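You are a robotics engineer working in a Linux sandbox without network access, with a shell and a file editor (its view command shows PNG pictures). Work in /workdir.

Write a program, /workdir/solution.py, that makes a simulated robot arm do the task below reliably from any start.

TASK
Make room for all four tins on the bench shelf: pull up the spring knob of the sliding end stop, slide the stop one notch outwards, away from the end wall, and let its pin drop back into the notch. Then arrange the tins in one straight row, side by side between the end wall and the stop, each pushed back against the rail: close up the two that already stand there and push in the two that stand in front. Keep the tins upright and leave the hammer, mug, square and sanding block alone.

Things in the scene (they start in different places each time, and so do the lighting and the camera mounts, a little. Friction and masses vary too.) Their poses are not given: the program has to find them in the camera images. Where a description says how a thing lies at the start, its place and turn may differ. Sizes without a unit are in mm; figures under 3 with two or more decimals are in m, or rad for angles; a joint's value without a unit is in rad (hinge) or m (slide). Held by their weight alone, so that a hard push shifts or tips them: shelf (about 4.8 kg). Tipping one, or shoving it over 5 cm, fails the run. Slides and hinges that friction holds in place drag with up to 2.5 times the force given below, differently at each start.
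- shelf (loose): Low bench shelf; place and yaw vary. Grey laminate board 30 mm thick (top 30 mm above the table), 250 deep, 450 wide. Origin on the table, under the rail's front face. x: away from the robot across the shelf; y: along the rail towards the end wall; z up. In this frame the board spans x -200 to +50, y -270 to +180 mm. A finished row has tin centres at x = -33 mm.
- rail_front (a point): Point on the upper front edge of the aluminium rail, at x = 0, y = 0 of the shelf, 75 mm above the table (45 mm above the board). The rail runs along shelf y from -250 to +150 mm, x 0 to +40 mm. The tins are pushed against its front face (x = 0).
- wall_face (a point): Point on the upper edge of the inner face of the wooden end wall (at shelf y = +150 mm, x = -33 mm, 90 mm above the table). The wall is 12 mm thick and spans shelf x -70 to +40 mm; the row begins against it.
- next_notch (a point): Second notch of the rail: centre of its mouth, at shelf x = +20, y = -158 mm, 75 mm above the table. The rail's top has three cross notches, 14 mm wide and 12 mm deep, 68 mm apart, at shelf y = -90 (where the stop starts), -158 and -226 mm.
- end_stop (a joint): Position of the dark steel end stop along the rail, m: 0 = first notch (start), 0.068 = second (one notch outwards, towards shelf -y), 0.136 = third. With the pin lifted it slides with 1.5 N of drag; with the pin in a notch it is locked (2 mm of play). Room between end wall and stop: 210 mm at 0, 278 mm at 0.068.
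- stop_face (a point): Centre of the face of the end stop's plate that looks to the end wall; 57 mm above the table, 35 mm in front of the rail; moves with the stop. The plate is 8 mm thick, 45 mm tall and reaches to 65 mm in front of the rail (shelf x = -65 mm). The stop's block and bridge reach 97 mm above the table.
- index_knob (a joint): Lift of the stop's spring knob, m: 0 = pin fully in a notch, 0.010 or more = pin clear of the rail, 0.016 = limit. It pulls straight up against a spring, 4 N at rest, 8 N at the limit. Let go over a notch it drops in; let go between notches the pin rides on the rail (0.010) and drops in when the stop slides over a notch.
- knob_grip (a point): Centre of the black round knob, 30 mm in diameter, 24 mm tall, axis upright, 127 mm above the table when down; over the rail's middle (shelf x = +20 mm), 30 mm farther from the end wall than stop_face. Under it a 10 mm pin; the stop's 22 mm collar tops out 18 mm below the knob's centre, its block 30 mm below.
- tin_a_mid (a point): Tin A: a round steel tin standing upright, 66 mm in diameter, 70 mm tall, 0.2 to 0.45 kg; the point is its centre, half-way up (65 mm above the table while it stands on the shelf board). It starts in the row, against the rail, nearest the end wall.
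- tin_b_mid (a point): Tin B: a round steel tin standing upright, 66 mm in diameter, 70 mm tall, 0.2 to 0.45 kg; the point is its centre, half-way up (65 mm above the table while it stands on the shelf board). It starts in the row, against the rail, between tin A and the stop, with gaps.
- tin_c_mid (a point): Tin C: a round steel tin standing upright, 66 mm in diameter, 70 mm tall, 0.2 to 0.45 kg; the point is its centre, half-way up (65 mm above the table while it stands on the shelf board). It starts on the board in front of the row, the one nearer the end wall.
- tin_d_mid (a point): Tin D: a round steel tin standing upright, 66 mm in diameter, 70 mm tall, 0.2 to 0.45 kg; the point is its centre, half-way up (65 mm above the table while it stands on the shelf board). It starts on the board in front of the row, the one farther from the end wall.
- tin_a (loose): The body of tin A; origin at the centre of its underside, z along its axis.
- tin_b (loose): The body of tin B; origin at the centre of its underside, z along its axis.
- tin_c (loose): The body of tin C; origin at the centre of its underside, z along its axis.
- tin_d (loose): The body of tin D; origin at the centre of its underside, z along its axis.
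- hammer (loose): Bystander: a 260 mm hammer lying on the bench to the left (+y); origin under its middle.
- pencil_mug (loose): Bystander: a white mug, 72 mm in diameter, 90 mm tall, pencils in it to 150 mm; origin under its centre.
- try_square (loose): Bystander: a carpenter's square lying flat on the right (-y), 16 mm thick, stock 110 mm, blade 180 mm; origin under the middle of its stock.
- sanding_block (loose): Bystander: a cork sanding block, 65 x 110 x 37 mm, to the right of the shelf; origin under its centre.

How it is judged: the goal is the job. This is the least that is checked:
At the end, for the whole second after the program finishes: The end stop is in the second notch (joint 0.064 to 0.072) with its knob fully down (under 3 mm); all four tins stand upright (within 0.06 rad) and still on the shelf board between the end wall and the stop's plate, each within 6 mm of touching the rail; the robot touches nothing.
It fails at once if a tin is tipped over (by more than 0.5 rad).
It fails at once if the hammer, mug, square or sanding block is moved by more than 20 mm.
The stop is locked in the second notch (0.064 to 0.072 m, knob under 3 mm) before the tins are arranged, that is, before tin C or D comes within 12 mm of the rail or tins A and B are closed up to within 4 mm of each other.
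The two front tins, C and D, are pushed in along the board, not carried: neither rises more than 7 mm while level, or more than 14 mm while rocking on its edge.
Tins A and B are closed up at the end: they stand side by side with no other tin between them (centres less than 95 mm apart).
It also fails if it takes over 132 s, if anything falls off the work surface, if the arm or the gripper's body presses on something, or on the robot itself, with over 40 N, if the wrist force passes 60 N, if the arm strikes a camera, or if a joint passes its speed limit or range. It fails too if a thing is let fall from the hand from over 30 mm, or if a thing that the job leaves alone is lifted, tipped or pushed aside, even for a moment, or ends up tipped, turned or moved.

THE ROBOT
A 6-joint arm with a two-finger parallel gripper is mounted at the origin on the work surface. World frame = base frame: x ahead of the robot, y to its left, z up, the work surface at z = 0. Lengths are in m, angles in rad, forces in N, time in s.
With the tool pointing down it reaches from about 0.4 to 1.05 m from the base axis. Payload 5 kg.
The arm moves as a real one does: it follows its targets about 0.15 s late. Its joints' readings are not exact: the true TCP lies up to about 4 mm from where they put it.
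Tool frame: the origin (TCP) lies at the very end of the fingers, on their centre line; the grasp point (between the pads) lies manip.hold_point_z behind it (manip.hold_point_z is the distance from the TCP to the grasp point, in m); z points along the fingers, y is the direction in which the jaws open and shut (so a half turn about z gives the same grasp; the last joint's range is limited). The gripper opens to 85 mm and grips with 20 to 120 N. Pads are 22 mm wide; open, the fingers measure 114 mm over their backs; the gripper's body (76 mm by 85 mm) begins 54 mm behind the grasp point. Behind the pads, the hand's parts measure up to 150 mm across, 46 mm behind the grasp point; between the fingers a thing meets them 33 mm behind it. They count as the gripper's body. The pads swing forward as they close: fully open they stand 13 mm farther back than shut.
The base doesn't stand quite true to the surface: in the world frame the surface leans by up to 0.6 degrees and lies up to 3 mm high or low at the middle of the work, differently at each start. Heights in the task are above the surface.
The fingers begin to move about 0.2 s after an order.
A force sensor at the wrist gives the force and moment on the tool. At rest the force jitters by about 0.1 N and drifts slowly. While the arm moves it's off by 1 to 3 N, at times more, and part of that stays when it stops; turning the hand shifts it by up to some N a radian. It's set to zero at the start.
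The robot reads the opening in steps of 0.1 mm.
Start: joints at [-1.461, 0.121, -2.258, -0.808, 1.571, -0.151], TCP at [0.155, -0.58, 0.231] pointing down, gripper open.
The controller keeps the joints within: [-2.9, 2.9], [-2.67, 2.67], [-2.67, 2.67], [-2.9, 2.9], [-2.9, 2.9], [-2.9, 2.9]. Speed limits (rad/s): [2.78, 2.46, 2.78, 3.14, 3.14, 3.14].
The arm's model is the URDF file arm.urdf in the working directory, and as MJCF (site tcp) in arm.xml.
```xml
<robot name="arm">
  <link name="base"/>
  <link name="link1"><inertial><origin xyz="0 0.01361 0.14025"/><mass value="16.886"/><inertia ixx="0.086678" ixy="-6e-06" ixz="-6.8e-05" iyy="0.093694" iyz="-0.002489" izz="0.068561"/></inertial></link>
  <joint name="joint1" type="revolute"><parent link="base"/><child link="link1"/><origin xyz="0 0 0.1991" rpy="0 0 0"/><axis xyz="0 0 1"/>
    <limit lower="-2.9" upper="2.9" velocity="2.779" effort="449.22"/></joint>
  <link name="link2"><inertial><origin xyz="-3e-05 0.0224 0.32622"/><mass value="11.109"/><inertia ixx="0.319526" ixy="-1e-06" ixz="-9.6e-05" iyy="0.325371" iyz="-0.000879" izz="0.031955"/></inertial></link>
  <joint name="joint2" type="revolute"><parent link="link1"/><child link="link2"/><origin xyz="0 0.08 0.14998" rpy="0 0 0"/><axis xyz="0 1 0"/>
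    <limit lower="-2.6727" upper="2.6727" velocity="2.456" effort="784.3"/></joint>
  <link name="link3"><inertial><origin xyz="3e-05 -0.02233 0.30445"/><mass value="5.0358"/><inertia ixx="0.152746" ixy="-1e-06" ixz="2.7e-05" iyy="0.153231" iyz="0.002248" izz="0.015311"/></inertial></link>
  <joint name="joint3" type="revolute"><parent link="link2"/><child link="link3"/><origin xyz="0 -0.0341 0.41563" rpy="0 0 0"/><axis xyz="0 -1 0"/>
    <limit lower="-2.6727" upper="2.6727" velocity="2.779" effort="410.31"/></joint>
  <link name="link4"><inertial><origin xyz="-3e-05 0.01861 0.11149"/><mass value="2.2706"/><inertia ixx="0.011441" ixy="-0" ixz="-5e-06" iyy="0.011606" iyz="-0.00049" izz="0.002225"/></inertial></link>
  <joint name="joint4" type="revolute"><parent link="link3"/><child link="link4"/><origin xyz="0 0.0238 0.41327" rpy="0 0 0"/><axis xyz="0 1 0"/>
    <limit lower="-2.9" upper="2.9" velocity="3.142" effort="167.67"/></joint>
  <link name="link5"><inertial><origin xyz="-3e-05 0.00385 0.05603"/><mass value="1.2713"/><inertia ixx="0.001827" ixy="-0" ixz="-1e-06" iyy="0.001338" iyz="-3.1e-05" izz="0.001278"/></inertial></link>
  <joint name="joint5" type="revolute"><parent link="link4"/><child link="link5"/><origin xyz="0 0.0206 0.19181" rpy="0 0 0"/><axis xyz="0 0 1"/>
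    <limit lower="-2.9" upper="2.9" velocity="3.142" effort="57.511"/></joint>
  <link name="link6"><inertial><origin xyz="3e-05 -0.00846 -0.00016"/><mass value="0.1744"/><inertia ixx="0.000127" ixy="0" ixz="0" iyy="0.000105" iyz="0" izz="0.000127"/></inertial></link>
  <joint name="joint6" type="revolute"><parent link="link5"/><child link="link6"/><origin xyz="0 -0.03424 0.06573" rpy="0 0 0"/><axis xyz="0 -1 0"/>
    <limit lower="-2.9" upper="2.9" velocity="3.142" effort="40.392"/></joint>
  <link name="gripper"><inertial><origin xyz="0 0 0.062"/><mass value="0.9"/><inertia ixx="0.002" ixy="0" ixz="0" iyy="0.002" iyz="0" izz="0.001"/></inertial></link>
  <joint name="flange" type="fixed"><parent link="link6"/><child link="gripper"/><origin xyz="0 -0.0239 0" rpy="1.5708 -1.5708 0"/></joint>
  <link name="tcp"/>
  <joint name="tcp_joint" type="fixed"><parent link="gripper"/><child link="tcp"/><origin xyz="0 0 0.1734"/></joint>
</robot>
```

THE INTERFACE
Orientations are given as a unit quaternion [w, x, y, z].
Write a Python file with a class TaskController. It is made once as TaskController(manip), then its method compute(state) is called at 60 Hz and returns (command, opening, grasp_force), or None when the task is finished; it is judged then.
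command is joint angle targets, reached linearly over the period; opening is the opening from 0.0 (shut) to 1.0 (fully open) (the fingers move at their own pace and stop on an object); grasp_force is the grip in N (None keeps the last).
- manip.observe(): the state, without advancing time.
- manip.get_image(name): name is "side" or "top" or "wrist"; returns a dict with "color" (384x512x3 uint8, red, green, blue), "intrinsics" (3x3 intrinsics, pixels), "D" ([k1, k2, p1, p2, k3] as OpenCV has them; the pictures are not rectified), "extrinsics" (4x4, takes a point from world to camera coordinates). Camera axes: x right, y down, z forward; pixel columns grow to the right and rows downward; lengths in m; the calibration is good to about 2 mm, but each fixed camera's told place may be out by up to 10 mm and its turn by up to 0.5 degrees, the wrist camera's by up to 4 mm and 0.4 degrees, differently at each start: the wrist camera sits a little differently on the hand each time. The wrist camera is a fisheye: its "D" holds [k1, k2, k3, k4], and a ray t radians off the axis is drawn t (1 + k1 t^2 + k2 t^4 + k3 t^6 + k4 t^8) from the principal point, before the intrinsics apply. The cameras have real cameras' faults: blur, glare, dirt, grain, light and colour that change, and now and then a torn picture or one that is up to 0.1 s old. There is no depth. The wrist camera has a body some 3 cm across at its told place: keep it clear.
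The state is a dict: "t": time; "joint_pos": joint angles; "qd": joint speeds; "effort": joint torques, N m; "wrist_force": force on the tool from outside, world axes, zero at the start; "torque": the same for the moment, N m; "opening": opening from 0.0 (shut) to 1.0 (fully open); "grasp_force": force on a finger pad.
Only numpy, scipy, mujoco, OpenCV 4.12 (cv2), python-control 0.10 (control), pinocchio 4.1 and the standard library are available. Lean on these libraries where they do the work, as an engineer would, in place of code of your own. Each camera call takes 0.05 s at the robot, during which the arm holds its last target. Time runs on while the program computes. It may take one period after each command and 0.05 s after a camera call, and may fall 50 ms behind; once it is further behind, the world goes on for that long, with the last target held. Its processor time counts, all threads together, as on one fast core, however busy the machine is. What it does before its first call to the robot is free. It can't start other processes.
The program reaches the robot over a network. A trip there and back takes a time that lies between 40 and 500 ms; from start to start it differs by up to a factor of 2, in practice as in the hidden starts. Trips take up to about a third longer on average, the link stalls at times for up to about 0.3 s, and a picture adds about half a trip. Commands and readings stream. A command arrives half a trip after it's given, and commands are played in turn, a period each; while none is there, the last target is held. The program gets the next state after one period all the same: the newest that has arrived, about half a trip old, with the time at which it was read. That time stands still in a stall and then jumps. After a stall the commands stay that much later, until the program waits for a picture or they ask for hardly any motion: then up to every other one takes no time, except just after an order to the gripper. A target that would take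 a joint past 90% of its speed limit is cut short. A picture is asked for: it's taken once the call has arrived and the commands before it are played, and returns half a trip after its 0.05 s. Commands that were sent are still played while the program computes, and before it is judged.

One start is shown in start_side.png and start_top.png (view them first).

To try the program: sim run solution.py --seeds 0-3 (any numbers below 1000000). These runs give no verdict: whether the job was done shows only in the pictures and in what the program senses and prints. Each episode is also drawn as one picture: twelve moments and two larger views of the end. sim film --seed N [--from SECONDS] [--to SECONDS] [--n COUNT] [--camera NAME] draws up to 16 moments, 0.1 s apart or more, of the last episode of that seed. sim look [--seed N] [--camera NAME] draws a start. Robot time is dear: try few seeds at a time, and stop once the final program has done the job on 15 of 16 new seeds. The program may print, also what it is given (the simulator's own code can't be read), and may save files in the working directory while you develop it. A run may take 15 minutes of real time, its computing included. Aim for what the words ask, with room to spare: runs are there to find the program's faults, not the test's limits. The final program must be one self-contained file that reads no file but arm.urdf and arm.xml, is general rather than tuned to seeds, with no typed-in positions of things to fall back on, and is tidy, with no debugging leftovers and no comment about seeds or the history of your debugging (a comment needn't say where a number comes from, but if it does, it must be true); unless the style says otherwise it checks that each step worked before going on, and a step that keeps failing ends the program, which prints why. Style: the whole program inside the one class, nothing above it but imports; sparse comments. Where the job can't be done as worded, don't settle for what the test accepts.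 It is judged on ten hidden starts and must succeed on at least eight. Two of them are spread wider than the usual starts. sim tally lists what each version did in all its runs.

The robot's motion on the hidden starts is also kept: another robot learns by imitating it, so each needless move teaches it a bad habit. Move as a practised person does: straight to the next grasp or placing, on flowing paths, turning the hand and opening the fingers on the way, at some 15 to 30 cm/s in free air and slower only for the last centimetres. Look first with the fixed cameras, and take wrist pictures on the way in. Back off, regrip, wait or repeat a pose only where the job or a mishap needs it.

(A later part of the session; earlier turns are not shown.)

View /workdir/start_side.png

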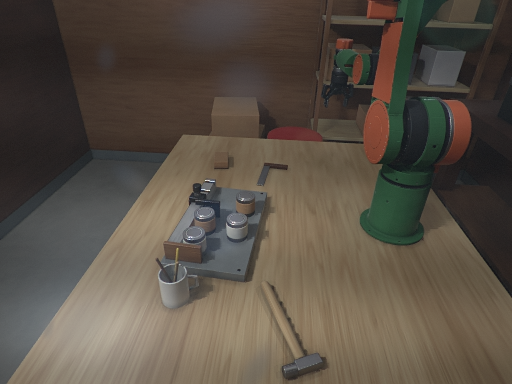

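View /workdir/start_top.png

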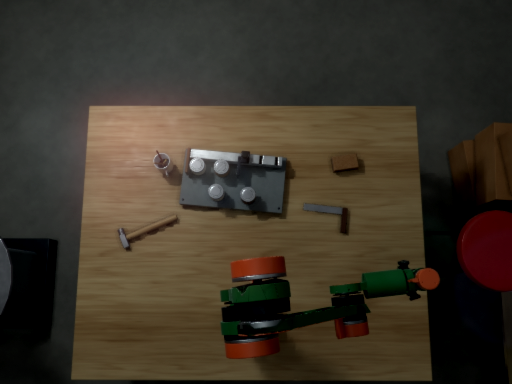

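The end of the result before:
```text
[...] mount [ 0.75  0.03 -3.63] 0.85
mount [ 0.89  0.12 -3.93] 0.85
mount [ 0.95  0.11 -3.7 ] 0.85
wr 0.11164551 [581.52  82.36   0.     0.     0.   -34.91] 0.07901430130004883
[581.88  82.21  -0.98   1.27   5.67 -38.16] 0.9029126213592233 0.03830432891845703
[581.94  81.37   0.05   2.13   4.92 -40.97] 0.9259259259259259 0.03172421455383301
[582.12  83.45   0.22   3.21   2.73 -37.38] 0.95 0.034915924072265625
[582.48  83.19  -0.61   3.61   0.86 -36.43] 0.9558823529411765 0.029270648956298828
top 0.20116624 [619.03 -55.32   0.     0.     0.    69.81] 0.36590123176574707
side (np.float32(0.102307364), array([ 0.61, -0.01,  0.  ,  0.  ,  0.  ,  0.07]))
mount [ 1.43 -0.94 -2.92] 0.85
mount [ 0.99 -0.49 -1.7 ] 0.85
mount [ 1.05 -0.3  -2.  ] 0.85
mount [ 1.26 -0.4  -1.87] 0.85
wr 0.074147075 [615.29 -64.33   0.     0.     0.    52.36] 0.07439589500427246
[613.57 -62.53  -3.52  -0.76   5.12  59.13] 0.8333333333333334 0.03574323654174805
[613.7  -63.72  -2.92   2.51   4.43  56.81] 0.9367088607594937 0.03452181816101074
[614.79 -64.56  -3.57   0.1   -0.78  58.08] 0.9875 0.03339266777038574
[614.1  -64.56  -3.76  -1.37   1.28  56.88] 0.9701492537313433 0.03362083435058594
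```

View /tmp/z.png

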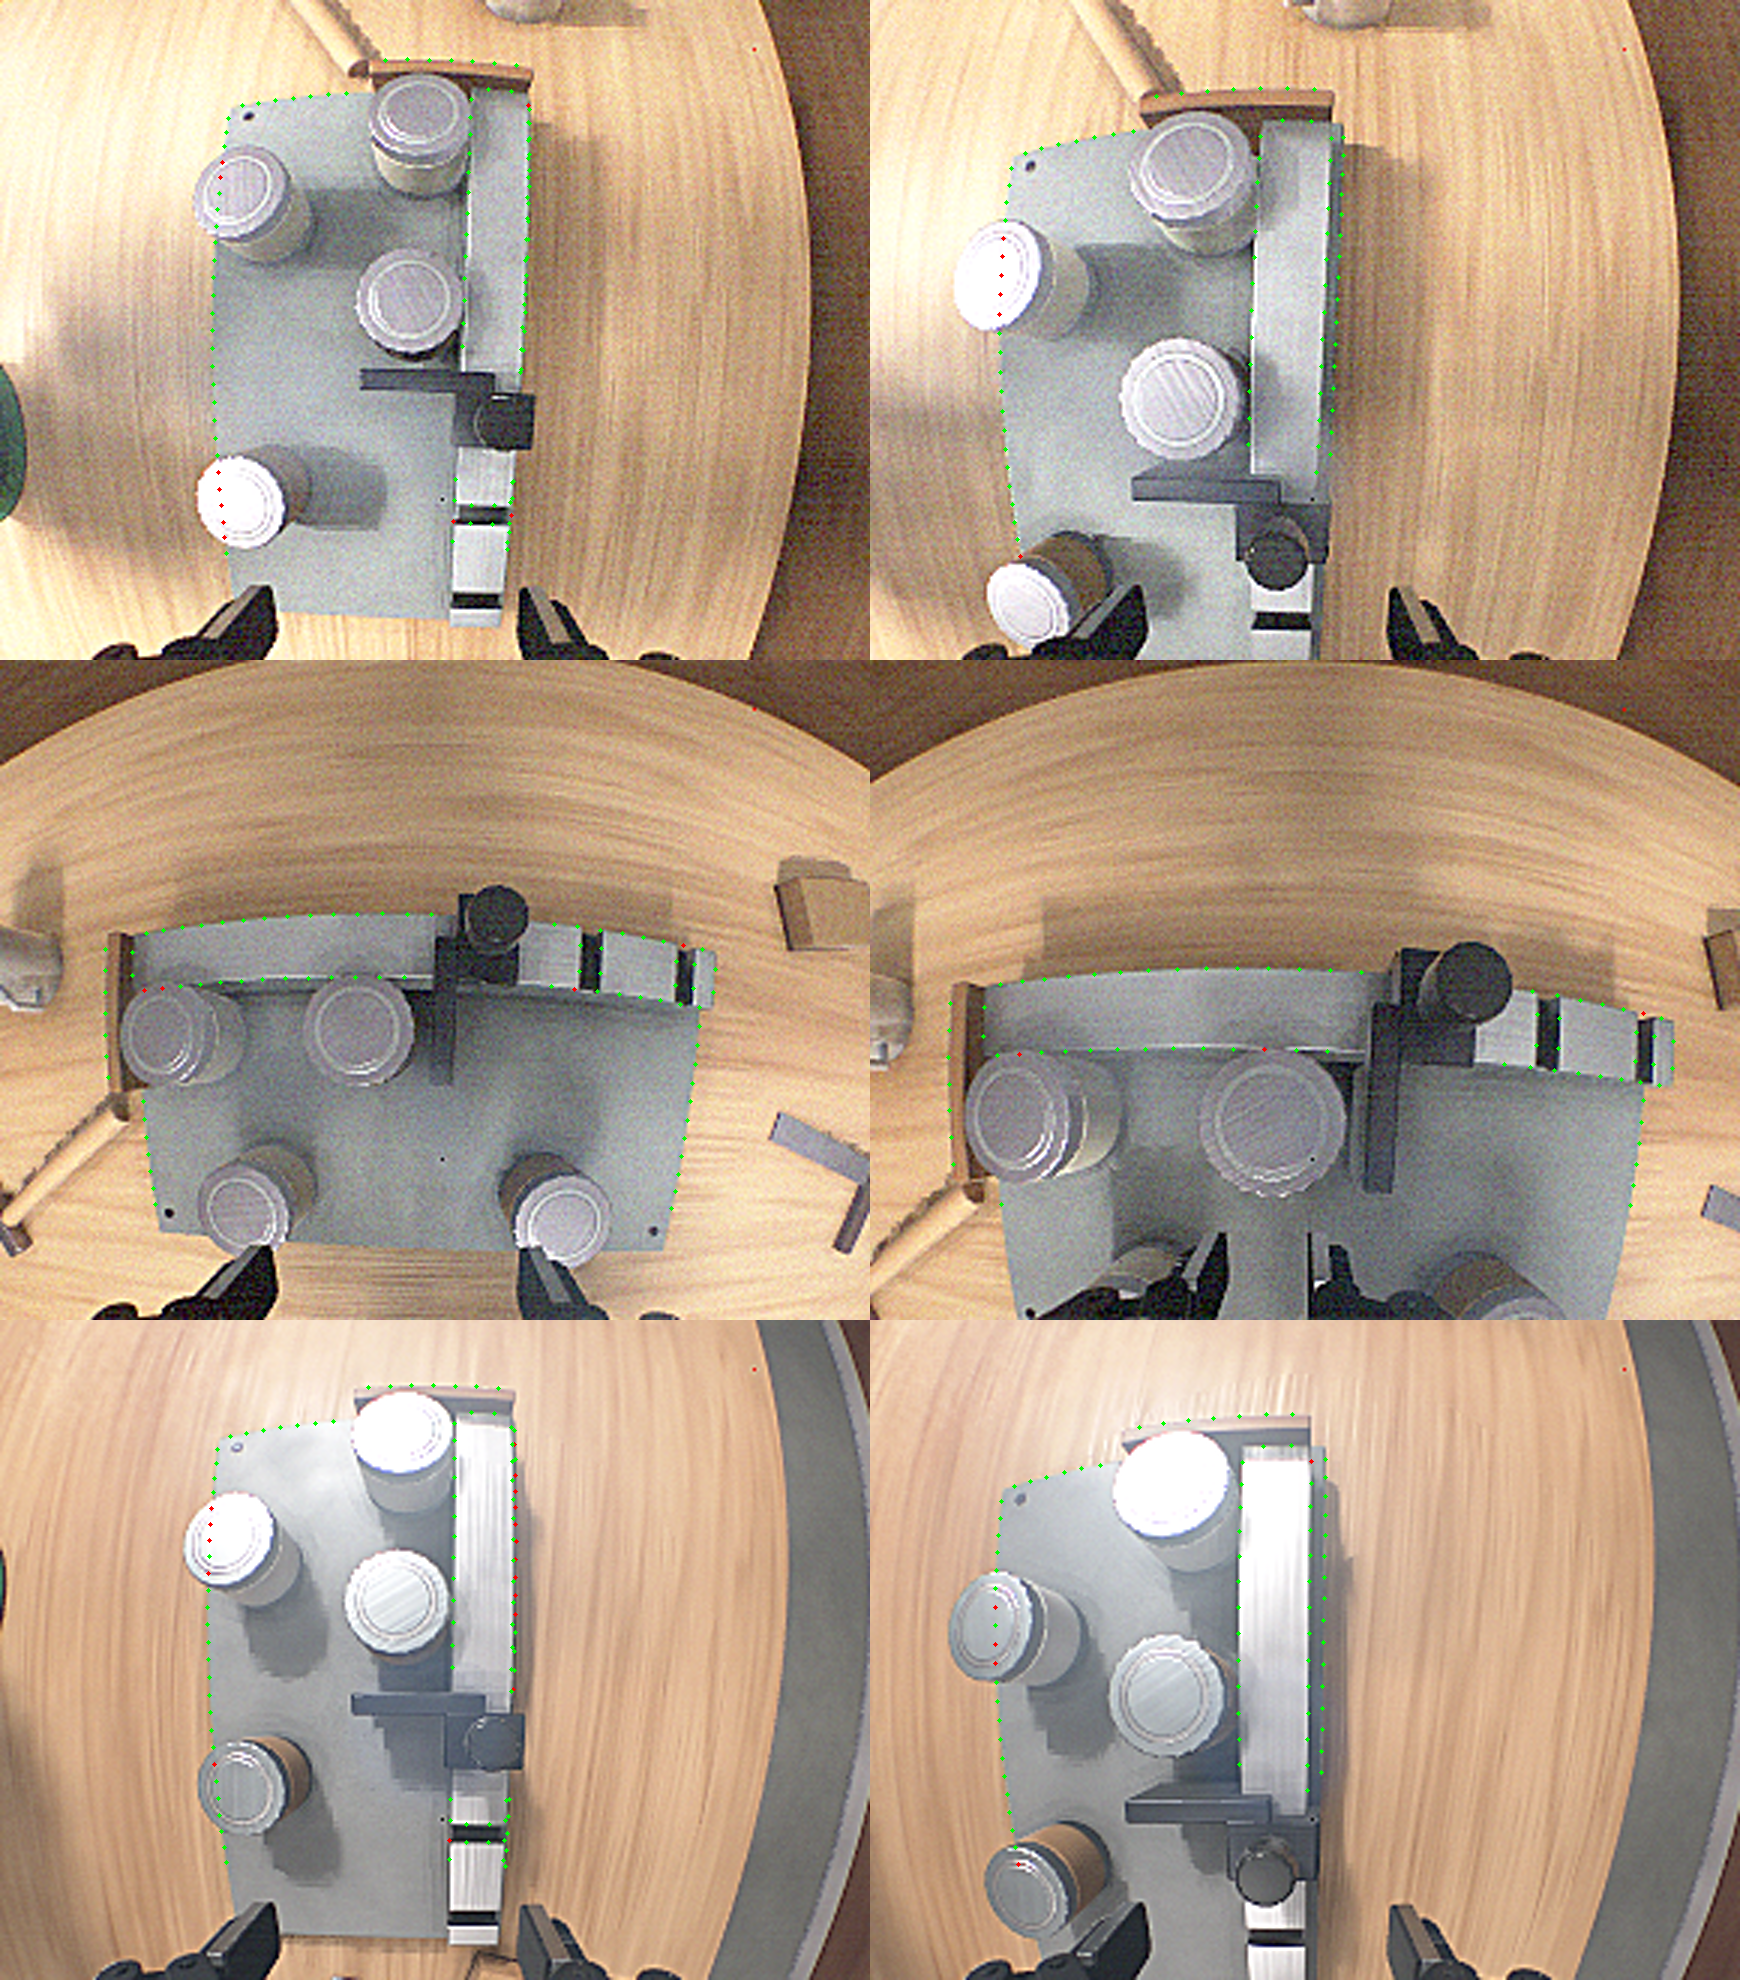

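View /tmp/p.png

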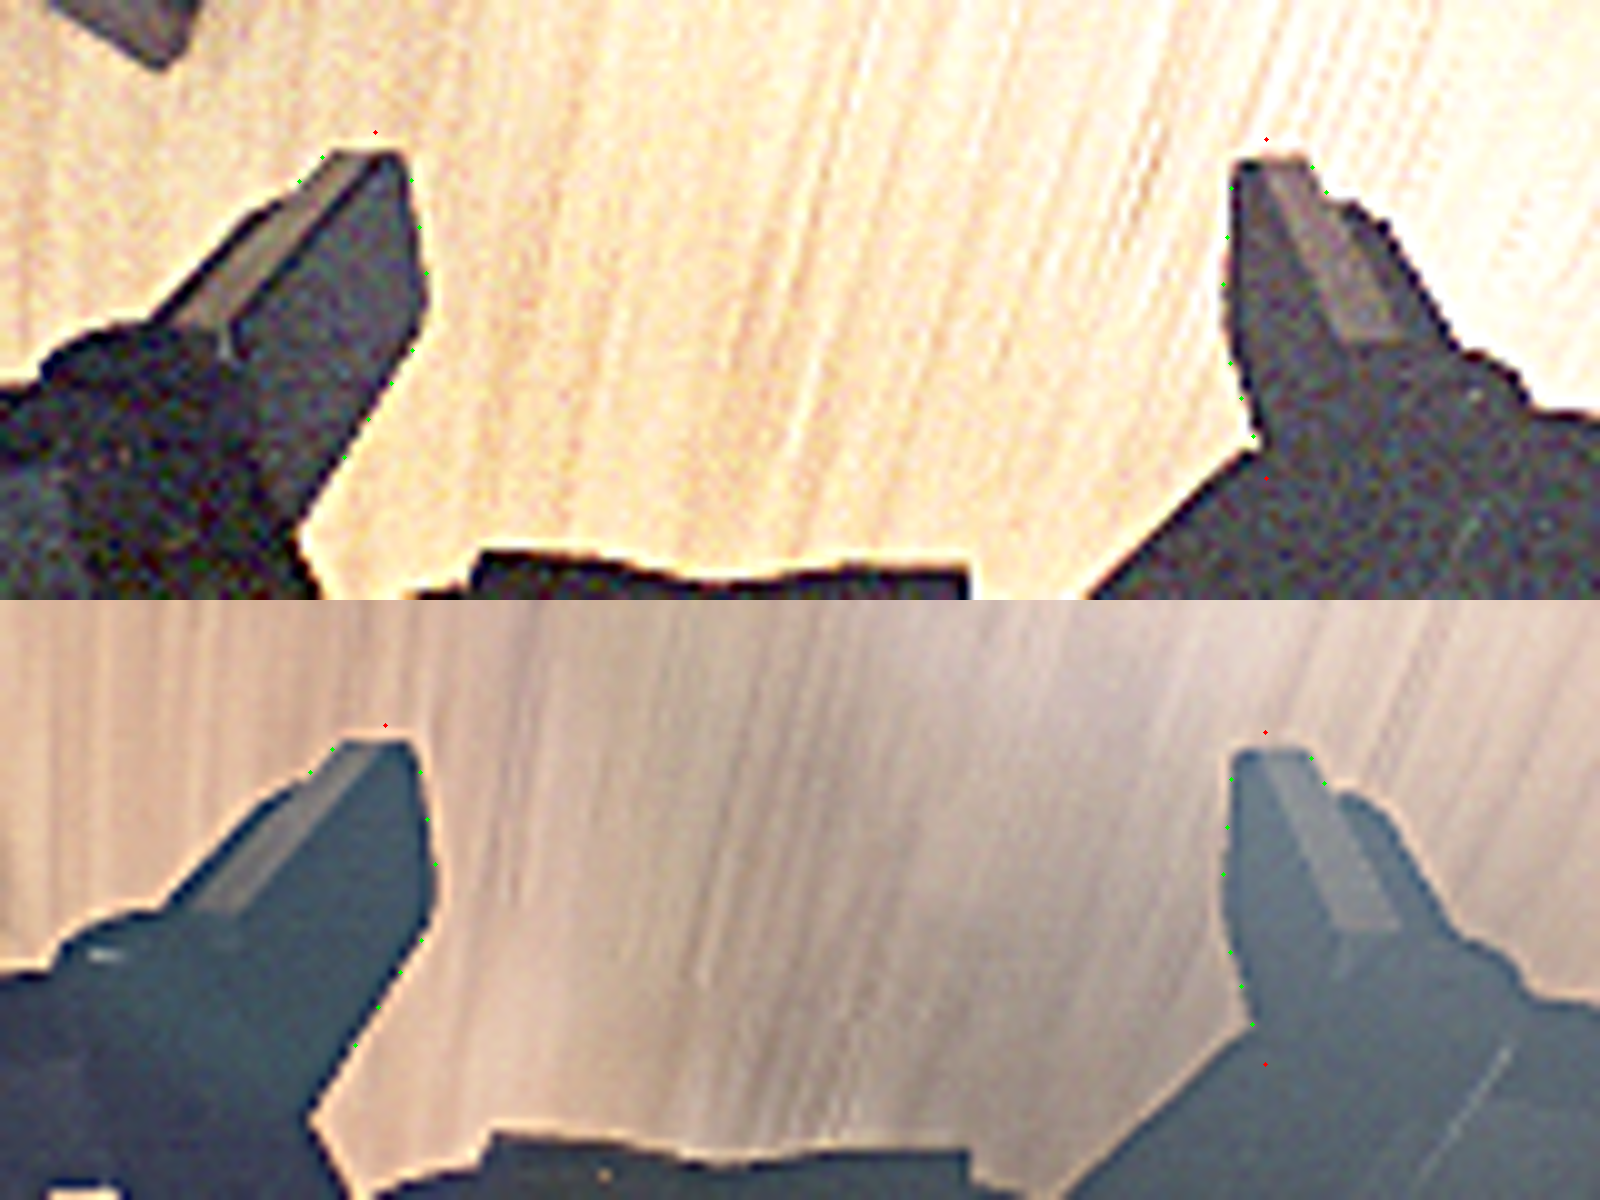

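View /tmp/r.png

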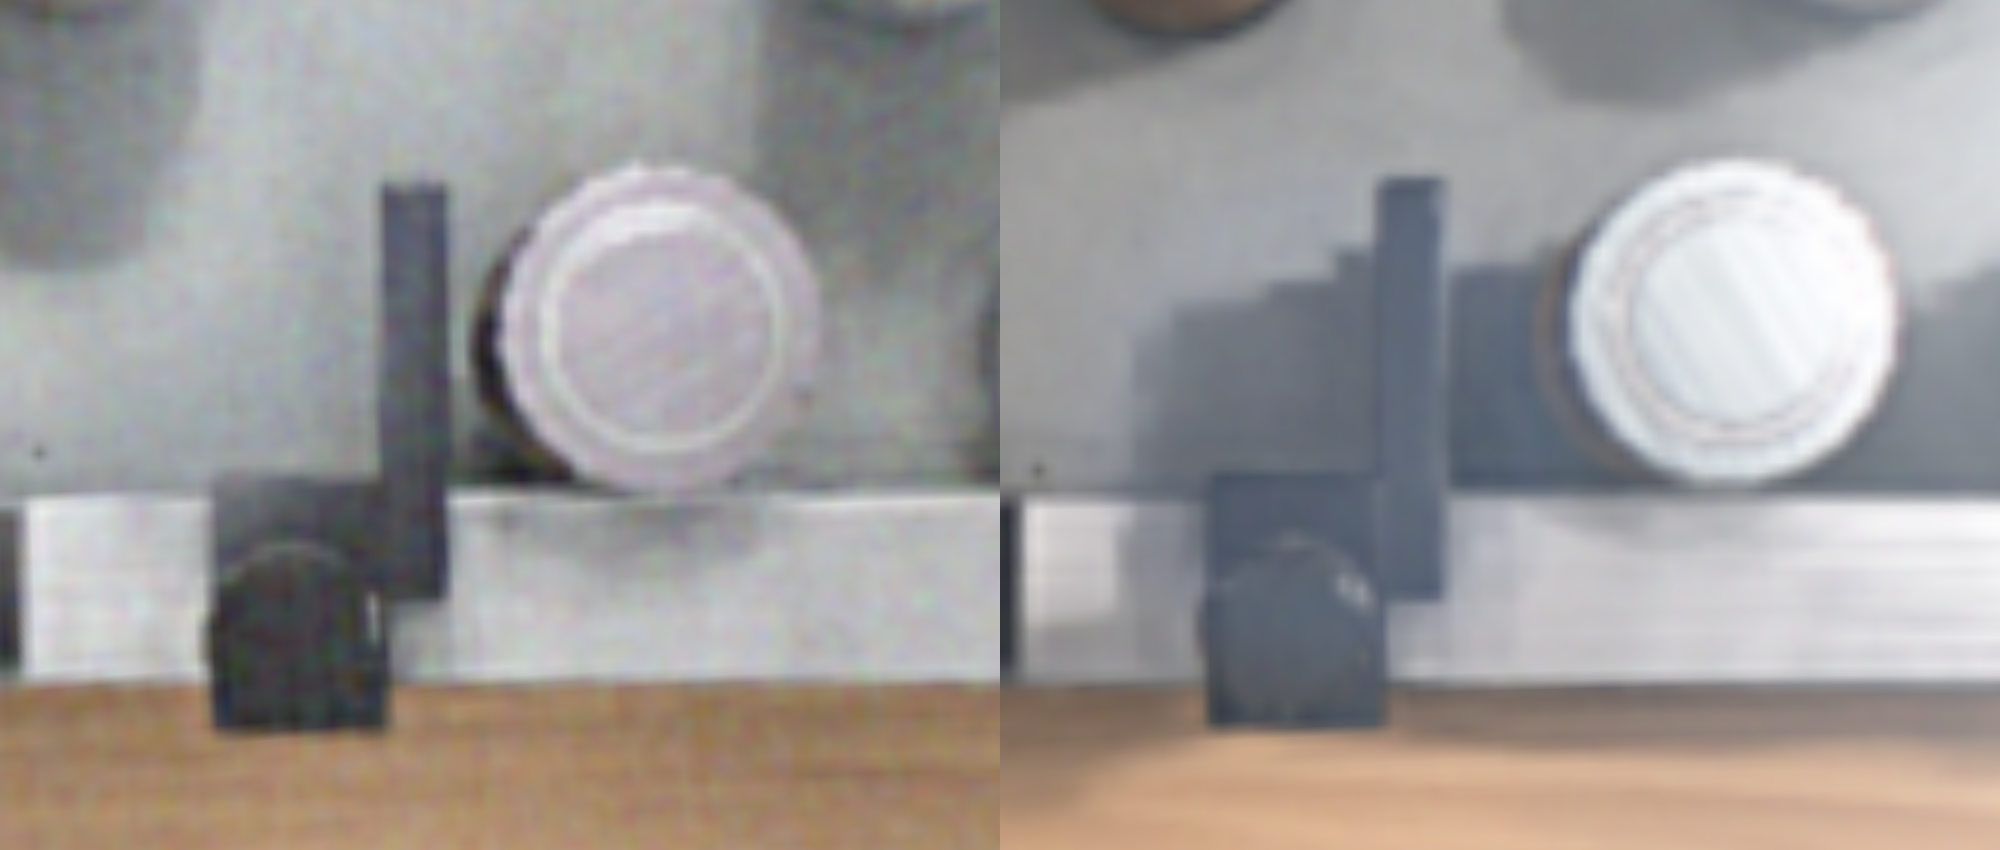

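```bash
cd /workdir; cat > solution.py <<'E'
import cv2
import mujoco
import numpy as np
from scipy.spatial.transform import Rotation


class TaskController:
    """Moves the end stop one notch, then pushes the tins home with the half-open fingers as a fork.

    A hand pose is [x, y, z, yaw] of the TCP; yaw is the way the wrist camera's side faces.
    Poses and tins are in the shelf's frame unless they are named world.
    """

    class Failure(Exception):
        pass

    RATE = 60
    STROKE, PAD_HALF = 0.085, 0.011
    BOARD, TIN_TOP, TIN_R = 0.030, 0.100, 0.033
    WALL, PLATE, PLATE_REACH, PITCH = 0.150, -0.060, -0.065, 0.068
    KNOB_X, KNOB_Y, KNOB_TOP, KNOB_R = 0.020, -0.090, 0.139, 0.015
    LIFT = 0.013
    FORK = 0.034
    HOP = 0.128
    FAST, NEAR, PUSH, CREEP = 0.26, 0.12, 0.08, 0.012
    TRIES = 3

    def __init__(self, manip):
        cv2.setNumThreads(1)
        self.manip = manip
        self.model = mujoco.MjModel.from_xml_path("arm.xml")
        self.data = mujoco.MjData(self.model)
        self.opening, self.grip = self.STROKE, 30.0
        self.mount = np.zeros(3)
        self.shelf = np.zeros(6)
        self.stop = 0.0
        self.tins = {}
        self.state = self.q = self.world_pose = None
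        self.script = self.run()

    def compute(self, state):
        self.state = state
        q = next(self.script, None)
        return None if q is None else (q, self.opening / self.STROKE, self.grip)

    # The job

    def run(self):
        self.q = np.array(self.state["joint_pos"])
        position, axes = self.fk(self.q)
        self.world_pose = np.r_[position, np.arctan2(axes[1, 0], axes[0, 0])]
        try:
            yield from self.survey()
            yield from self.move_stop()
            yield from self.close_up()
            yield from self.push_in("C")
            yield from self.push_in("D")
            yield from self.check_row()
            print("Done: the stop is in the second notch and the four tins stand in a row.")
        except self.Failure as why:
            print("Giving up:", why)
        if self.pose[2] < 0.17:
            clear = self.backed_off()
            yield from self.move([(clear, self.NEAR), (np.r_[clear[:2], 0.18, clear[3]], self.FAST)])
        yield from self.hold(0.2)

    def survey(self):
        for name in ("top", "side", "top"):
            score, self.shelf = self.find_board(self.picture(name), (0.55, 0.0), np.arange(-36, 37, 3), 0.3, 0.005)
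            if score > 0.05:
                break
        else:
            raise self.Failure("the fixed cameras do not show the shelf")
        for attempt in range(self.TRIES):
            yield from self.move([((-0.055, -0.16 + 0.02 * attempt, 0.21, np.pi / 2), self.FAST)], ease=0.7)
            yield from self.hold(0.25)
            pic = self.picture("wrist")
            if self.calibrate(pic) < 0.5:
                continue
            centre = self.to_world(np.array([-0.075, -0.045, 0.0]))[:2]
            rough = self.shelf
            _, self.shelf = self.find_board(pic, centre, np.degrees(rough[5]) + np.arange(-3, 3.1), 0.045, 0.0025)
            self.fit_shelf(pic, (5, 3))
            if self.find_tins(pic) and self.fit_shelf(pic, (2, 2)) > 0.7 and self.track_tins(pic, "ABCD"):
                return
            self.shelf, self.tins = rough, {}
        raise self.Failure("the wrist camera does not show the shelf and four tins")

    def move_stop(self):
        for _ in range(self.TRIES):
            grasp = np.array([self.KNOB_X, self.KNOB_Y - self.stop, self.KNOB_TOP - 0.027, np.pi / 2])
            self.opening = 0.055
            if self.pose[2] > self.KNOB_TOP:
                yield from self.move([(grasp + (0, -0.01, 0.045, 0), self.FAST), (grasp, self.NEAR)])
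            else:
                yield from self.move([(grasp, self.NEAR)])
            self.opening = 0.0
            yield from self.wait_for(lambda: self.state["grasp_force"] > 0.6 * self.grip, 2.0)
            if abs(self.state["opening"] * self.STROKE - 2 * self.KNOB_R) < 0.004:
                up = grasp + (0, 0, self.LIFT, 0)
                over = up + (0, self.stop - self.PITCH, 0, 0)
                down = over - (0, 0, self.LIFT, 0)
                yield from self.move([(up, 0.04)], ease=0.25)
                if not (yield from self.move([(over, 0.08)], ease=0.3, limit=(0, 1, 0, 15))):
                    yield from self.move([(down, 0.025)], ease=0.25, limit=(0, 0, 1, 15))
                self.stop = self.KNOB_Y - self.pose[1]
            self.opening = 0.055
            yield from self.hold(0.45)
            lift = yield from self.inspect(self.fit_stop, "the end stop")
            if abs(self.stop - self.PITCH) < 0.0035 and lift < 0.005:
                return
        raise self.Failure("the end stop did not lock in the second notch")

    def close_up(self):
        # The fork is turned towards the rail: it clears the rail and holds the tin against it.
        yaw = np.radians(70)
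        goal = np.array([-self.TIN_R, self.WALL - 3 * self.TIN_R])
        for attempt in range(self.TRIES):
            start = np.array([min(self.tins["B"][0], goal[0]), self.tins["B"][1]])
            yield from self.push(np.array([start, goal]), np.full(2, yaw), (0, 1), attempt > 0)
            self.tins.update(A=goal + (0, 2 * self.TIN_R), B=goal)
            yield from self.inspect(lambda pic: self.track_tins(pic, "AB"), "tins A and B")
            if self.tins["B"][1] > goal[1] - 0.003:
                return
        raise self.Failure("tins A and B did not close up")

    def push_in(self, name):
        for attempt in range(self.TRIES):
            route, yaws = self.route(name)
            yield from self.push(route, yaws, (1, 0), attempt > 0)
            self.tins[name] = route[-1]
            seen = "ABCD"[:"ABCD".index(name) + 1]
            yield from self.inspect(lambda pic: self.track_tins(pic, seen), f"tin {name}")
            if self.rail_gap(name) < 0.002:
                return
        raise self.Failure(f"tin {name} did not reach the rail")

    def check_row(self):
        for _ in range(self.TRIES):
            out = [name for name in "DCBA" if self.rail_gap(name) > 0.0035]
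            if not out:
                return
            for name in out:
                yield from self.push_in(name)
        raise self.Failure("a tin keeps coming away from the rail")

    def rail_gap(self, name):
        return -self.tins[name][0] - self.TIN_R

    def inspect(self, measure, what):
        for _ in range(self.TRIES):
            pic, before = self.picture("wrist"), self.shelf
            if self.fit_shelf(pic, (4, 2, 2), settled=True) > 0.6:
                result = measure(pic)
                if result is not None and result is not False:
                    return result
            self.shelf = before
            yield from self.hold(0.1)
        raise self.Failure(f"cannot make out {what}")

    # Pushing

    def route(self, name):
        """The straightest curve to the tin's place that clears its neighbours and ends square to the rail."""
        start = self.tins[name]
        goal = np.array([-self.TIN_R, start[1]])
        if self.rail_gap(name) < 0.025:
            return np.array([start, goal]), np.zeros(2)
        goal[1] = self.tins["ABCD"["ABCD".index(name) - 1]][1] - 2 * self.TIN_R - 0.002
        obstacles = [(c, 2 * self.TIN_R) for other, c in self.tins.items() if other != name]
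        obstacles.append(((self.PLATE_REACH, self.PLATE - self.stop), self.TIN_R + 0.004))
        u = np.linspace(0, 1, 25)[:, None]
        best = (-np.inf,)
        for share in np.linspace(0.55, 0.05, 11):
            corner = np.array([start[0] + share * (goal[0] - start[0]), goal[1]])
            curve = (1 - u) ** 2 * start + 2 * u * (1 - u) * corner + u ** 2 * goal
            heading = (1 - u) * (corner - start) + u * (goal - corner)
            room = min(np.linalg.norm(curve - c, axis=1).min() - r for c, r in obstacles)
            if room > best[0]:
                best = (room, curve, np.arctan2(heading[:, 1], heading[:, 0]))
            if room > 0.0015:
                break
        return best[1:]

    def fork_pose(self, tin, yaw, gap=0.0):
        """The hand pose at which both fingers are `gap` behind a tin."""
        ahead = np.array([np.cos(yaw), np.sin(yaw), 0.0])
        nest = np.sqrt(self.TIN_R ** 2 - (self.FORK / 2) ** 2) + self.PAD_HALF + gap
        rim = tip = np.r_[tin, self.TIN_TOP] - nest * ahead
        for _ in range(3):
            lean = self.lean(self.to_world(tip))
            depth = max(0.035 - 0.04 * np.linalg.norm(lean), 0.018)
            tip = rim + depth * Rotation.from_rotvec(lean).apply([0, 0, -1]) @ self.frame(self.shelf)
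        return np.r_[tip, yaw]

    def backed_off(self):
        pose = self.pose
        if pose[2] > self.TIN_TOP:
            return pose
        return pose + (-0.008 * np.cos(pose[3]), -0.008 * np.sin(pose[3]), 0.004, 0)

    def push(self, route, yaws, along, again):
        behind = self.fork_pose(route[0], yaws[0], 0.012)
        here, legs = self.pose, []
        if not (again and np.linalg.norm(behind[:3] - here[:3]) < 0.025):
            if here[2] > self.TIN_TOP:
                # The fingers leave the knob sideways, over the stop's bridge.
                legs.append((here + (0, 0.03, 0.012, 0), self.NEAR))
            else:
                clear = self.backed_off()
                legs += [(clear, self.NEAR), (np.r_[clear[:2], self.HOP, clear[3]], self.FAST)]
            legs += [(np.r_[behind[:2], self.HOP, behind[3]], self.FAST), (behind + (0, 0, 0.004, 0), self.NEAR),
                     (self.fork_pose(route[0], yaws[0], 0.003), self.PUSH / 2)]
        along = np.array(along)
        left = (route[-1] - route) @ along
        legs += [(self.fork_pose(c, yaw), self.PUSH) for c, yaw in zip(route[left > 0.008], yaws[left > 0.008])]
        if left[0] > 0.008:
            legs.append((self.fork_pose(route[-1] - 0.006 * along, yaws[-1]), self.PUSH))
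        legs.append((self.fork_pose(route[-1] + 0.001 * along, yaws[-1]), self.CREEP))
        self.opening = self.FORK
        yield from self.move(legs, limit=(*-along, 0, 12))
        yield from self.hold(0.15)

    # Motion

    @property
    def pose(self):
        return np.r_[self.to_shelf(self.world_pose[:3]), self.world_pose[3] - self.shelf[5]]

    def move(self, legs, ease=0.4, limit=None):
        """Flows through (pose, speed) legs. Stops and returns True if the wrist force passes `limit`,
        which is a direction and a force."""
        poses, times = [self.world_pose], [0.0]
        for pose, speed in legs:
            pose = np.r_[self.to_world(np.asarray(pose[:3])), pose[3] + self.shelf[5]]
            step = pose - poses[-1]
            times.append(times[-1] + max(np.linalg.norm(step[:3]) / speed, abs(step[3]) / 1.8, 1e-4))
            poses.append(pose)
        window = np.hanning(round(ease * self.RATE) + 2)[1:-1]
        ticks = np.arange(2 - len(window), times[-1] * self.RATE + len(window)) / self.RATE
        path = [np.convolve(np.interp(ticks, times, column), window / window.sum(), "valid")
                for column in np.transpose(poses)]
        for pose in np.transpose(path):
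            if limit and self.state["wrist_force"] @ self.frame(self.shelf) @ limit[:3] > limit[3]:
                self.world_pose = np.r_[self.fk(self.state["joint_pos"])[0], self.world_pose[3]]
                self.q = self.ik(self.world_pose)
                yield from self.hold(0.2)
                return True
            self.q, self.world_pose = self.ik(pose), pose
            yield self.q
        return False

    def hold(self, seconds):
        yield from self.wait_for(lambda: False, seconds)

    def wait_for(self, condition, seconds):
        for _ in range(round(seconds * self.RATE)):
            if condition():
                return
            yield self.q

    @staticmethod
    def lean(position):
        """Near the base the elbow folds to its limit; the fingers then point inwards to reach closer."""
        radius = np.hypot(*position[:2])
        angle = 0.005 * np.logaddexp(0, (0.478 - radius) / 0.005) / 0.27
        return angle * np.array([-position[1], position[0], 0]) / radius

    def fk(self, q):
        self.data.qpos[:] = q
        mujoco.mj_kinematics(self.model, self.data)
        site = self.data.site("tcp")
        return site.xpos.copy(), site.xmat.reshape(3, 3).copy()

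    def ik(self, pose):
        target = Rotation.from_rotvec(self.lean(pose)) * Rotation.from_euler("xz", [np.pi, pose[3]])
        q, jacobian = self.q, np.zeros((6, 6))
        for _ in range(20):
            position, axes = self.fk(q)
            error = np.r_[pose[:3] - position, (target * Rotation.from_matrix(axes.T)).as_rotvec()]
            if np.abs(error).max() < 1e-5 and np.all(np.abs(q) < self.model.jnt_range[:, 1] - 0.01):
                return q
            mujoco.mj_comPos(self.model, self.data)
            mujoco.mj_jacSite(self.model, self.data, jacobian[:3], jacobian[3:], self.model.site("tcp").id)
            q = q + np.linalg.solve(jacobian, error)
        raise self.Failure(f"the arm cannot reach {pose[:3].round(3)}")

    # Frames and cameras

    @staticmethod
    def frame(shelf):
        return Rotation.from_euler("xyz", shelf[3:]).as_matrix()

    def to_world(self, points, shelf=None):
        shelf = self.shelf if shelf is None else shelf
        return points @ self.frame(shelf).T + shelf[:3]

    def to_shelf(self, points):
        return (points - self.shelf[:3]) @ self.frame(self.shelf)

    def picture(self, name):
        pic = dict(self.manip.get_image(name), fisheye=name == "wrist")
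        color = pic["color"]
        if not pic["fisheye"]:
            color = cv2.undistort(color, pic["intrinsics"], np.asarray(pic["D"]))
        pic["rgb"] = cv2.GaussianBlur(color.astype(np.float32), (0, 0), 0.7)
        pic["tool"] = self.fk(self.manip.observe()["joint_pos"])
        return pic

    def project(self, pic, world, mount=None):
        extrinsics, intrinsics = pic["extrinsics"], pic["intrinsics"]
        c = world @ extrinsics[:3, :3].T + extrinsics[:3, 3]
        if pic["fisheye"]:
            c = c + (self.mount if mount is None else mount)
            r = np.hypot(c[..., 0], c[..., 1]) + 1e-12
            t = np.arctan2(r, c[..., 2])
            scale = t * np.polyval(np.r_[pic["D"][3::-1], 1], t * t) / r
        else:
            scale = 1 / c[..., 2]
        return c[..., :2] * scale[..., None] * intrinsics.diagonal()[:2] + intrinsics[:2, 2]

    @staticmethod
    def sample(image, pixels):
        return cv2.remap(image, pixels.astype(np.float32), None, cv2.INTER_LINEAR, borderMode=cv2.BORDER_REPLICATE)

    @staticmethod
    def grid(xs, ys, z):
        return np.stack(np.meshgrid(xs, ys, [z], indexing="ij"), -1)[:, :, 0]

    # Perception

    def find_board(self, pic, centre, degrees, reach, cell):
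        """The rough shelf pose: a grey rectangle on the orange wood. Returns its contrast and the pose."""
        rgb = pic["rgb"]
        wood = (rgb[..., 0] - rgb[..., 2]) / (rgb.sum(2) + 20)
        hx, hy, n = round(0.125 / cell), round(0.225 / cell), round(reach / cell)
        plane = self.grid(*[np.arange(-h - n - 4, h + n + 5) * cell for h in (hx, hy)], self.BOARD)
        best = (-np.inf, None)
        for yaw in np.radians(degrees):
            shelf = np.r_[centre, 0, 0, 0, yaw]
            flat = self.sample(wood, self.project(pic, self.to_world(plane, shelf)))
            long = cv2.blur(flat, (2 * hy + 1, 3))[:, hy + 4:-hy - 4]
            short = cv2.blur(flat, (3, 2 * hx + 1))[hx + 4:-hx - 4]
            long, short, m = long[4:] - long[:-4], short[:, 4:] - short[:, :-4], 2 * n + 1
            sides = np.array([-long[2:2 + m], long[-2 - m:-2], -short[:, 2:2 + m], short[:, -2 - m:-2]])
            score = sides.mean(0) + 0.5 * sides.min(0)
            i, j = np.unravel_index(score.argmax(), score.shape)
            if score[i, j] > best[0]:
                shelf[:3] = self.to_world(np.array([(i - n) * cell + 0.075, (j - n) * cell + 0.045, 0]), shelf)
                best = (score[i, j], shelf)
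        return best

    @staticmethod
    def pieces(lines, size):
        """Cuts lines (mm) into pieces of five points each (m)."""
        out = []
        for a, b in np.array(lines) / 1000:
            n = max(1, round(np.linalg.norm(b - a) / size))
            out.append(np.linspace(a, b, 5 * n + 2)[1:-1].reshape(n, 5, 3))
        return np.concatenate(out)

    def fit_edges(self, pic, draw, x, prior, sigma, ranges):
        """Adjusts x until the pieces draw(x) lie on edges, searching `ranges` pixels either side in turn.
        Returns x and the share of the pieces that found their edge."""
        for reach in ranges:
            pixels = draw(x)
            normal = (pixels[:, -1] - pixels[:, 0])[:, ::-1] * (1, -1)
            normal /= np.linalg.norm(normal, axis=1, keepdims=True)
            offsets = np.arange(-reach - 1, reach + 1.01, 0.25)
            across = pixels[:, :, None] + normal[:, None, None] * offsets[:, None]
            profile = self.sample(pic["rgb"], across.reshape(-1, len(offsets), 2))
            profile = profile.reshape(len(pixels), 5, -1, 3).mean(1)
            slope = np.linalg.norm(profile[:, 4:] - profile[:, :-4], axis=2)
            low, mid, high, offsets = slope[:, :-2], slope[:, 1:-1], slope[:, 2:], offsets[3:-3]
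            peaks = np.sqrt(mid) * np.exp(-0.5 * (offsets / reach) ** 2) * (mid >= low) * (mid >= high)
            k = (np.arange(len(peaks)), peaks.argmax(1))
            found = peaks[k] > 0
            shift = offsets[k[1]] + found * 0.125 * (low - high)[k] / np.minimum((low - 2 * mid + high)[k], -1e-6)
            trust = found * mid[k] ** 2 / (mid[k] ** 2 + 8 ** 2)
            jacobian = np.transpose([((draw(x + 1e-5 * e) - pixels)[:, 2] * normal).sum(1) / 1e-5
                                     for e in np.eye(len(x))])
            step = np.zeros(len(x))
            for width in np.linspace(reach / 2, max(reach / 6, 0.4), 6):
                weight = 4 * trust / (1 + ((shift - jacobian @ step) / width) ** 2) ** 2
                step = np.linalg.solve(jacobian.T * weight @ jacobian + np.diag(sigma ** -2),
                                       jacobian.T @ (weight * shift) + (prior - x) / sigma ** 2)
            x = x + step
        return x, np.mean((np.abs(shift - jacobian @ step) < 0.8) & (trust > 0.2))

    def calibrate(self, pic):
        """Finds the wrist camera's offset on the hand from the outline of the open pads."""
        lines = []
        for side in (1, -1):
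            inner, outer = 42.5 * side, 49 * side
            lines += [[(7, inner, -13), (-7, inner, -13)], [(-11, inner, -17), (-11, inner, -35)],
                      [(9, inner + side, -13), (9, outer - side, -13)], [(11, outer, -16), (11, outer, -26)]]
        position, axes = pic["tool"]
        world = self.pieces(lines, 0.005) @ axes.T + position
        self.mount, share = self.fit_edges(pic, lambda mount: self.project(pic, world, mount),
                                           np.zeros(3), np.zeros(3), np.full(3, 0.003), (6, 4, 2, 2))
        return share

    def visible(self, pic, pieces):
        """The pieces that neither the hand nor anything on the shelf hides from the wrist camera."""
        extrinsics, points, s = pic["extrinsics"], pieces[:, ::2].reshape(-1, 3), 1000 * self.stop
        eye = self.to_shelf(-extrinsics[:3, :3].T @ (extrinsics[:3, 3] + self.mount))
        ray = (eye - points) / (eye[2] - points[:, 2:])
        on_ray = points[:, None] + ray[:, None] * np.arange(0.003, 0.11, 0.004)[:, None]
        boxes = np.array([[(-4, -254, 0), (44, 150, 75)], [(-72, 148, 0), (42, 164, 91)],
                          [(-68, -76 - s, 0), (23, -57 - s, 98)], [(-8, -110 - s, 0), (48, -70 - s, 98)],
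                          [(3, -107 - s, 0), (37, -73 - s, 140)]]) / 1000
        hit = ((on_ray[:, :, None] > boxes[:, 0]) & (on_ray[:, :, None] < boxes[:, 1])).all(3).any(2)
        for centre in self.tins.values():
            hit |= (np.linalg.norm(on_ray[..., :2] - centre, axis=2) < self.TIN_R + 0.003) & (on_ray[..., 2] < 0.102)
        row = self.project(pic, self.to_world(points))[:, 1]
        hidden = hit.any(1) | (row < 8) | (row > 205)
        return pieces[~hidden.reshape(-1, 3).any(1)]

    def fit_shelf(self, pic, ranges, settled=False):
        lines = [[(x, -268, 30), (x, 178, 30)] for x in (-200, 50)]
        lines += [[(-198, y, 30), (48, y, 30)] for y in (-270, 180)]
        lines += [[(x, -248, 75), (x, 148, 75)] for x in (0, 40)]
        lines += [[(2, y, 75), (38, y, 75)] for y in (150, -83, -97, -151, -165, -219, -233, -250)]
        lines += [[(-68, 162, 90), (38, 162, 90)]]
        pieces = self.visible(pic, self.pieces(lines, 0.015))
        if settled:
            prior, sigma = self.shelf, np.array([0.005, 0.005, 0.001, 0.003, 0.003, 0.01])
        else:
            prior, sigma = self.shelf * (1, 1, 0, 0, 0, 1), np.array([0.02, 0.02, 0.003, 0.006, 0.006, 0.05])
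        self.shelf, share = self.fit_edges(pic, lambda shelf: self.project(pic, self.to_world(pieces, shelf)),
                                           self.shelf, prior, sigma, ranges)
        return share

    def fit_stop(self, pic):
        """Measures the stop's travel from its bridge; returns the knob's lift, or None if they are not seen."""
        bridge = self.pieces([[(-60, -60, 97), (16, -60, 97)], [(-60, -73, 97), (-8, -73, 97)]], 0.008)
        turn = np.linspace(-2.7, -0.45, 40).reshape(8, 5)
        knob = np.dstack([self.KNOB_X + self.KNOB_R * np.cos(turn), self.KNOB_Y + self.KNOB_R * np.sin(turn),
                          np.full_like(turn, self.KNOB_TOP)])
        best = (0.6, None)
        for stop, lift in ((self.stop, 0.0), (self.stop, 0.01), (0.0, 0.0)):
            start = np.array([stop, lift])
            x, share = self.fit_edges(
                pic, lambda x: self.project(pic, self.to_world(np.r_[bridge, knob + (0, 0, x[1])] - (0, x[0], 0))),
                start, start, np.full(2, 0.01), (4, 2, 2))
            if share > best[0]:
                best = (share, x)
        if best[1] is None:
            return None
        self.stop, lift = best[1]
        return lift

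    def lid_scores(self, pic, low, high, cell):
        """How well a lid's concentric rings show at each place between low and high."""
        n = round(0.037 / cell)
        xs, ys = [np.arange(a - n * cell, b + n * cell, cell) for a, b in zip(low, high)]
        flat = self.sample(pic["rgb"], self.project(pic, self.to_world(self.grid(xs, ys, self.TIN_TOP - 0.0005))))
        gx, gy = [cv2.Sobel(flat, -1, *order, scale=0.000125 / cell) for order in ((0, 1), (1, 0))]
        power = (gx * gx + gy * gy).sum(2)
        level = np.sqrt((power + 1e-6) * (cv2.GaussianBlur(power, (0, 0), 0.004 / cell) + 2 * np.median(power) + 1))
        u, v = np.mgrid[-n:n + 1, -n:n + 1] * cell
        radius, angle = np.hypot(u, v), np.arctan2(v, u)
        rings = np.exp(-0.5 * ((radius - 0.0327) / 0.001) ** 2) + 0.5 * np.exp(-0.5 * ((radius - 0.023) / 0.002) ** 2)
        rings /= rings.sum()
        score = (cv2.filter2D((gx * gx - gy * gy).sum(2) / level, -1, rings * np.cos(2 * angle))
                 + cv2.filter2D((2 * gx * gy).sum(2) / level, -1, rings * np.sin(2 * angle)))
        return score[n:-n, n:-n], self.grid(xs[n:-n], ys[n:-n], 0)[..., :2]

    def find_tins(self, pic):
        score, places = self.lid_scores(pic, (-0.19, -0.26), (-0.025, 0.16), 0.0015)
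        found = []
        for _ in range(4):
            k = np.unravel_index(score.argmax(), score.shape)
            if score[k] < 0.2:
                return False
            found.append(places[k])
            score[np.linalg.norm(places - places[k], axis=2) < 0.06] = -1
        found.sort(key=lambda c: -c[0])
        self.tins = dict(zip("ABCD", sorted(found[:2], key=lambda c: -c[1]) + sorted(found[2:], key=lambda c: -c[1])))
        return found[1][0] > -0.05 and found[2][0] < -0.08

    def track_tins(self, pic, names):
        for name in names:
            score, places = self.lid_scores(pic, self.tins[name] - 0.03, self.tins[name] + 0.03, 0.001)
            k = np.unravel_index(score.argmax(), score.shape)
            if score[k] < 0.2:
                return False
            weight = np.maximum(score - 0.8 * score[k], 0) * (np.linalg.norm(places - places[k], axis=2) < 0.003)
            self.tins[name] = np.tensordot(weight, places, 2) / weight.sum()
        return True
E
cat > dev/wrap_tail.py <<'E'


import pickle, glob, time, traceback
Base = TaskController
class TaskController(Base):
    def __init__(s, manip):
        super().__init__(manip); s.log=[]; s.pics=[]; s.phase=''
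        np.set_printoptions(precision=1,suppress=True,linewidth=200)
    def say(s,*a): print(f"{s.manip.observe()['t']:6.2f}",*a)
    def picture(s,name):
        before=dict(shelf=s.shelf.copy(),tins=dict(s.tins),stop=s.stop,mount=s.mount.copy())
        p=super().picture(name); s.pics.append(dict({k:v for k,v in p.items() if k!='rgb'},name=name,st=s.manip.observe(),before=before,n=len(s.log),phase=s.phase)); return p
    def compute(s,st):
        try: r=super().compute(st)
        except Exception: traceback.print_exc(); r=None
        if r is None:
            k=len(glob.glob('data/run*')); pickle.dump((s.log,s.pics),open(f'data/run{k:03d}.pkl','wb')); print('saved',k)
        else: s.log.append(dict(st=st,q=r[0],op=r[1],wp=s.world_pose.copy(),shelf=s.shelf.copy(),phase=s.phase))
        return r
    def calibrate(s,p):
        r=super().calibrate(p); s.say('mount',s.mount*1000,round(r,2)); return r
    def find_board(s,*a):
        r=super().find_board(*a); s.say('board',round(float(r[0]),3),r[1]*1000); return r
    def fit_shelf(s,*a,**k):
        r=super().fit_shelf(*a,**k); s.say('shelf',s.shelf*1000,round(r,2),'F',s.manip.observe()['wrist_force']); return r
    def fit_stop(s,p):
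        r=super().fit_stop(p); s.say('stop',round(s.stop*1000,1),r); return r
    def track_tins(s,p,n,*a):
        r=super().track_tins(p,n,*a); s.say('tins',r,*[f'{k}{s.tins[k]*1000}' for k in n]); return r
    def move(s,*a,**k):
        s.phase+='.'
        r=yield from super().move(*a,**k)
        if r: s.say('GUARD',s.pose*1000,s.state['wrist_force'])
        return r
E
cat > dev/go.sh <<'E'
#!/bin/bash
cd /workdir; cat solution.py dev/wrap_tail.py > dev/logged.py; sim run dev/logged.py --seeds $1
E
chmod +x dev/go.sh
cat > dev/t4.py <<'E'
import sys,pickle,cv2,numpy as np,time
sys.path.insert(0,'.');from solution import TaskController as T
np.set_printoptions(precision=1,suppress=True)
class M:
    def get_image(s,n):return s.l
    def observe(s):return s.l['st']
for k in (0,1):
    L,_=pickle.load(open(f'data/views{k}.pkl','rb'));m=M();v=T(m);P=[]
    for l in L:m.l=l;P.append(v.picture(l['name']))
    sc,v.shelf=v.find_board(P[0],(.55,0),np.arange(-36,37,3),.3,.005);print(sc,v.shelf*1000)
    print(v.calibrate(P[3]),v.mount*1000)
    sc,v.shelf=v.find_board(P[3],v.to_world(np.array([-.075,-.045,0]))[:2],np.degrees(v.shelf[5])+np.arange(-3,3.1),.045,.0025);print(sc,v.shelf*1000)
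    for i in (3,4,5,6):
        v.fit_shelf(P[i],(5,3));t=time.time()
        if i==3:print(v.find_tins(P[i]),time.time()-t)
        print(v.fit_shelf(P[i],(2,2)),v.shelf*1000)
        print('  ',v.track_tins(P[i],'ABCD' if i<6 else 'AB'),*[x*1000 for x in v.tins.values()],[round(float(v.lid_scores(P[i],c-.03,c+.03,.001)[0].max()),2) for c in v.tins.values()])
        if i<5:print('  stop',v.fit_stop(P[i]),v.stop);v.stop=0
        if i==3:
            s,_=v.lid_scores(P[i],(-0.19, -0.26), (-0.025, 0.16), 0.0015);cv2.imwrite(f'/tmp/s{k}.png',cv2.resize((s*400).clip(0,255).astype('u1'),None,fx=3,fy=3))
# reach
v.q=np.array([0,.5,-2.2,-1.1,1.57,0.])
for z in (.06,.085,.13,.21):
    o=[]
    for r in list(np.arange(.6,.31,-.02))+list(np.arange(.32,.6,.02)):
        try:v.q=v.ik(np.array([r,0,z,0]));o.append(round(v.q[2],2))
        except Exception as e:o.append(None)
    print(z,*o[:15])
E
python dev/t4.py
```

```text
0.26443994 [580.  85.   0.   0.   0.   0.]
1.0 [ 0.9  0.3 -4.3]
0.11266555 [581.5  82.4   0.    0.    0.  -34.9]
True 0.07223701477050781
0.9836065573770492 [582.2  81.9  -0.9   0.3   3.5 -38. ]
   True [-33.6 107.8] [-33.9 -18.1] [-148.4   59.8] [-147.7 -148.7] [0.73, 0.76, 0.87, 0.8]
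  stop -0.005117429526969968 0.000284793538202186
1.0 [582.   81.3  -0.4   1.8   3.8 -41.3]
   True [-34.1 109. ] [-33.9 -17.4] [-148.6   58.8] [-146.9 -148.6] [0.76, 0.85, 0.7, 0.68]
  stop -0.004388126610525725 -0.00025743120190651497
0.9726027397260274 [582.1  83.4  -0.4   3.3   2.6 -37.2]
   True [-33.5 107.5] [-33.9 -18.5] [-147.9   59.4] [-147.2 -149.2] [0.59, 0.68, 0.68, 0.64]
0.9830508474576272 [582.5  83.2  -1.2   3.7   0.6 -36.3]
   True [-33.8 108.4] [-34.3 -18.4] [-147.9   59.4] [-147.2 -149.2] [0.72, 0.63, 0.16, 0.36]
0.19792809 [623.  -56.3   0.    0.    0.   52.4]
1.0 [ 1.  -0.3 -2. ]
0.07348285 [615.9 -64.1   0.    0.    0.   52.4]
True 0.04917621612548828
0.9838709677419355 [614.  -62.5  -3.4  -1.4   2.7  59.4]
   True [-34.6 114.9] [-35.5  -3.9] [-148.3   47.3] [-143.9 -121.3] [0.66, 0.82, 0.84, 0.86]
  stop 0.0005186781506955692 0.0004926574091684654
0.9855072463768116 [613.9 -63.5  -3.2   2.7   4.3  57.2]
   True [-34.5 115.5] [-35.8  -2.6] [-148.6   47.5] [-143.6 -120.2] [0.7, 0.78, 0.88, 0.86]
  stop -0.005946344575731031 0.0011018565403443203
0.9863013698630136 [614.8 -64.8  -3.7   0.1  -0.8  58. ]
   True [-34.8 115.7] [-35.9  -2.6] [-149.    48.6] [-144.3 -120.3] [0.74, 0.82, 0.55, 0.7]
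0.9655172413793104 [614.  -64.8  -3.9  -1.2   1.1  58.5]
   True [-35.  115.9] [-35.8  -2.7] [-149.    48.6] [-144.3 -120.3] [0.75, 0.78, 0.11, 0.27]
0.06 -2.29 -2.35 -2.4 -2.45 -2.5 -2.55 -2.6 -2.62 -2.63 -2.63 -2.63 -2.62 -2.61 -2.6 -2.59
0.085 -2.3 -2.36 -2.41 -2.46 -2.51 -2.56 -2.61 -2.63 -2.63 -2.63 -2.62 -2.61 -2.6 -2.59 -2.57
0.13 -2.31 -2.36 -2.41 -2.46 -2.52 -2.57 -2.61 -2.62 -2.62 -2.61 -2.6 -2.58 -2.56 -2.55 -2.53
0.21 -2.27 -2.33 -2.38 -2.43 -2.48 -2.52 -2.56 -2.56 -2.55 -2.52 -2.5 -2.48 -2.46 -2.43 -2.41
```

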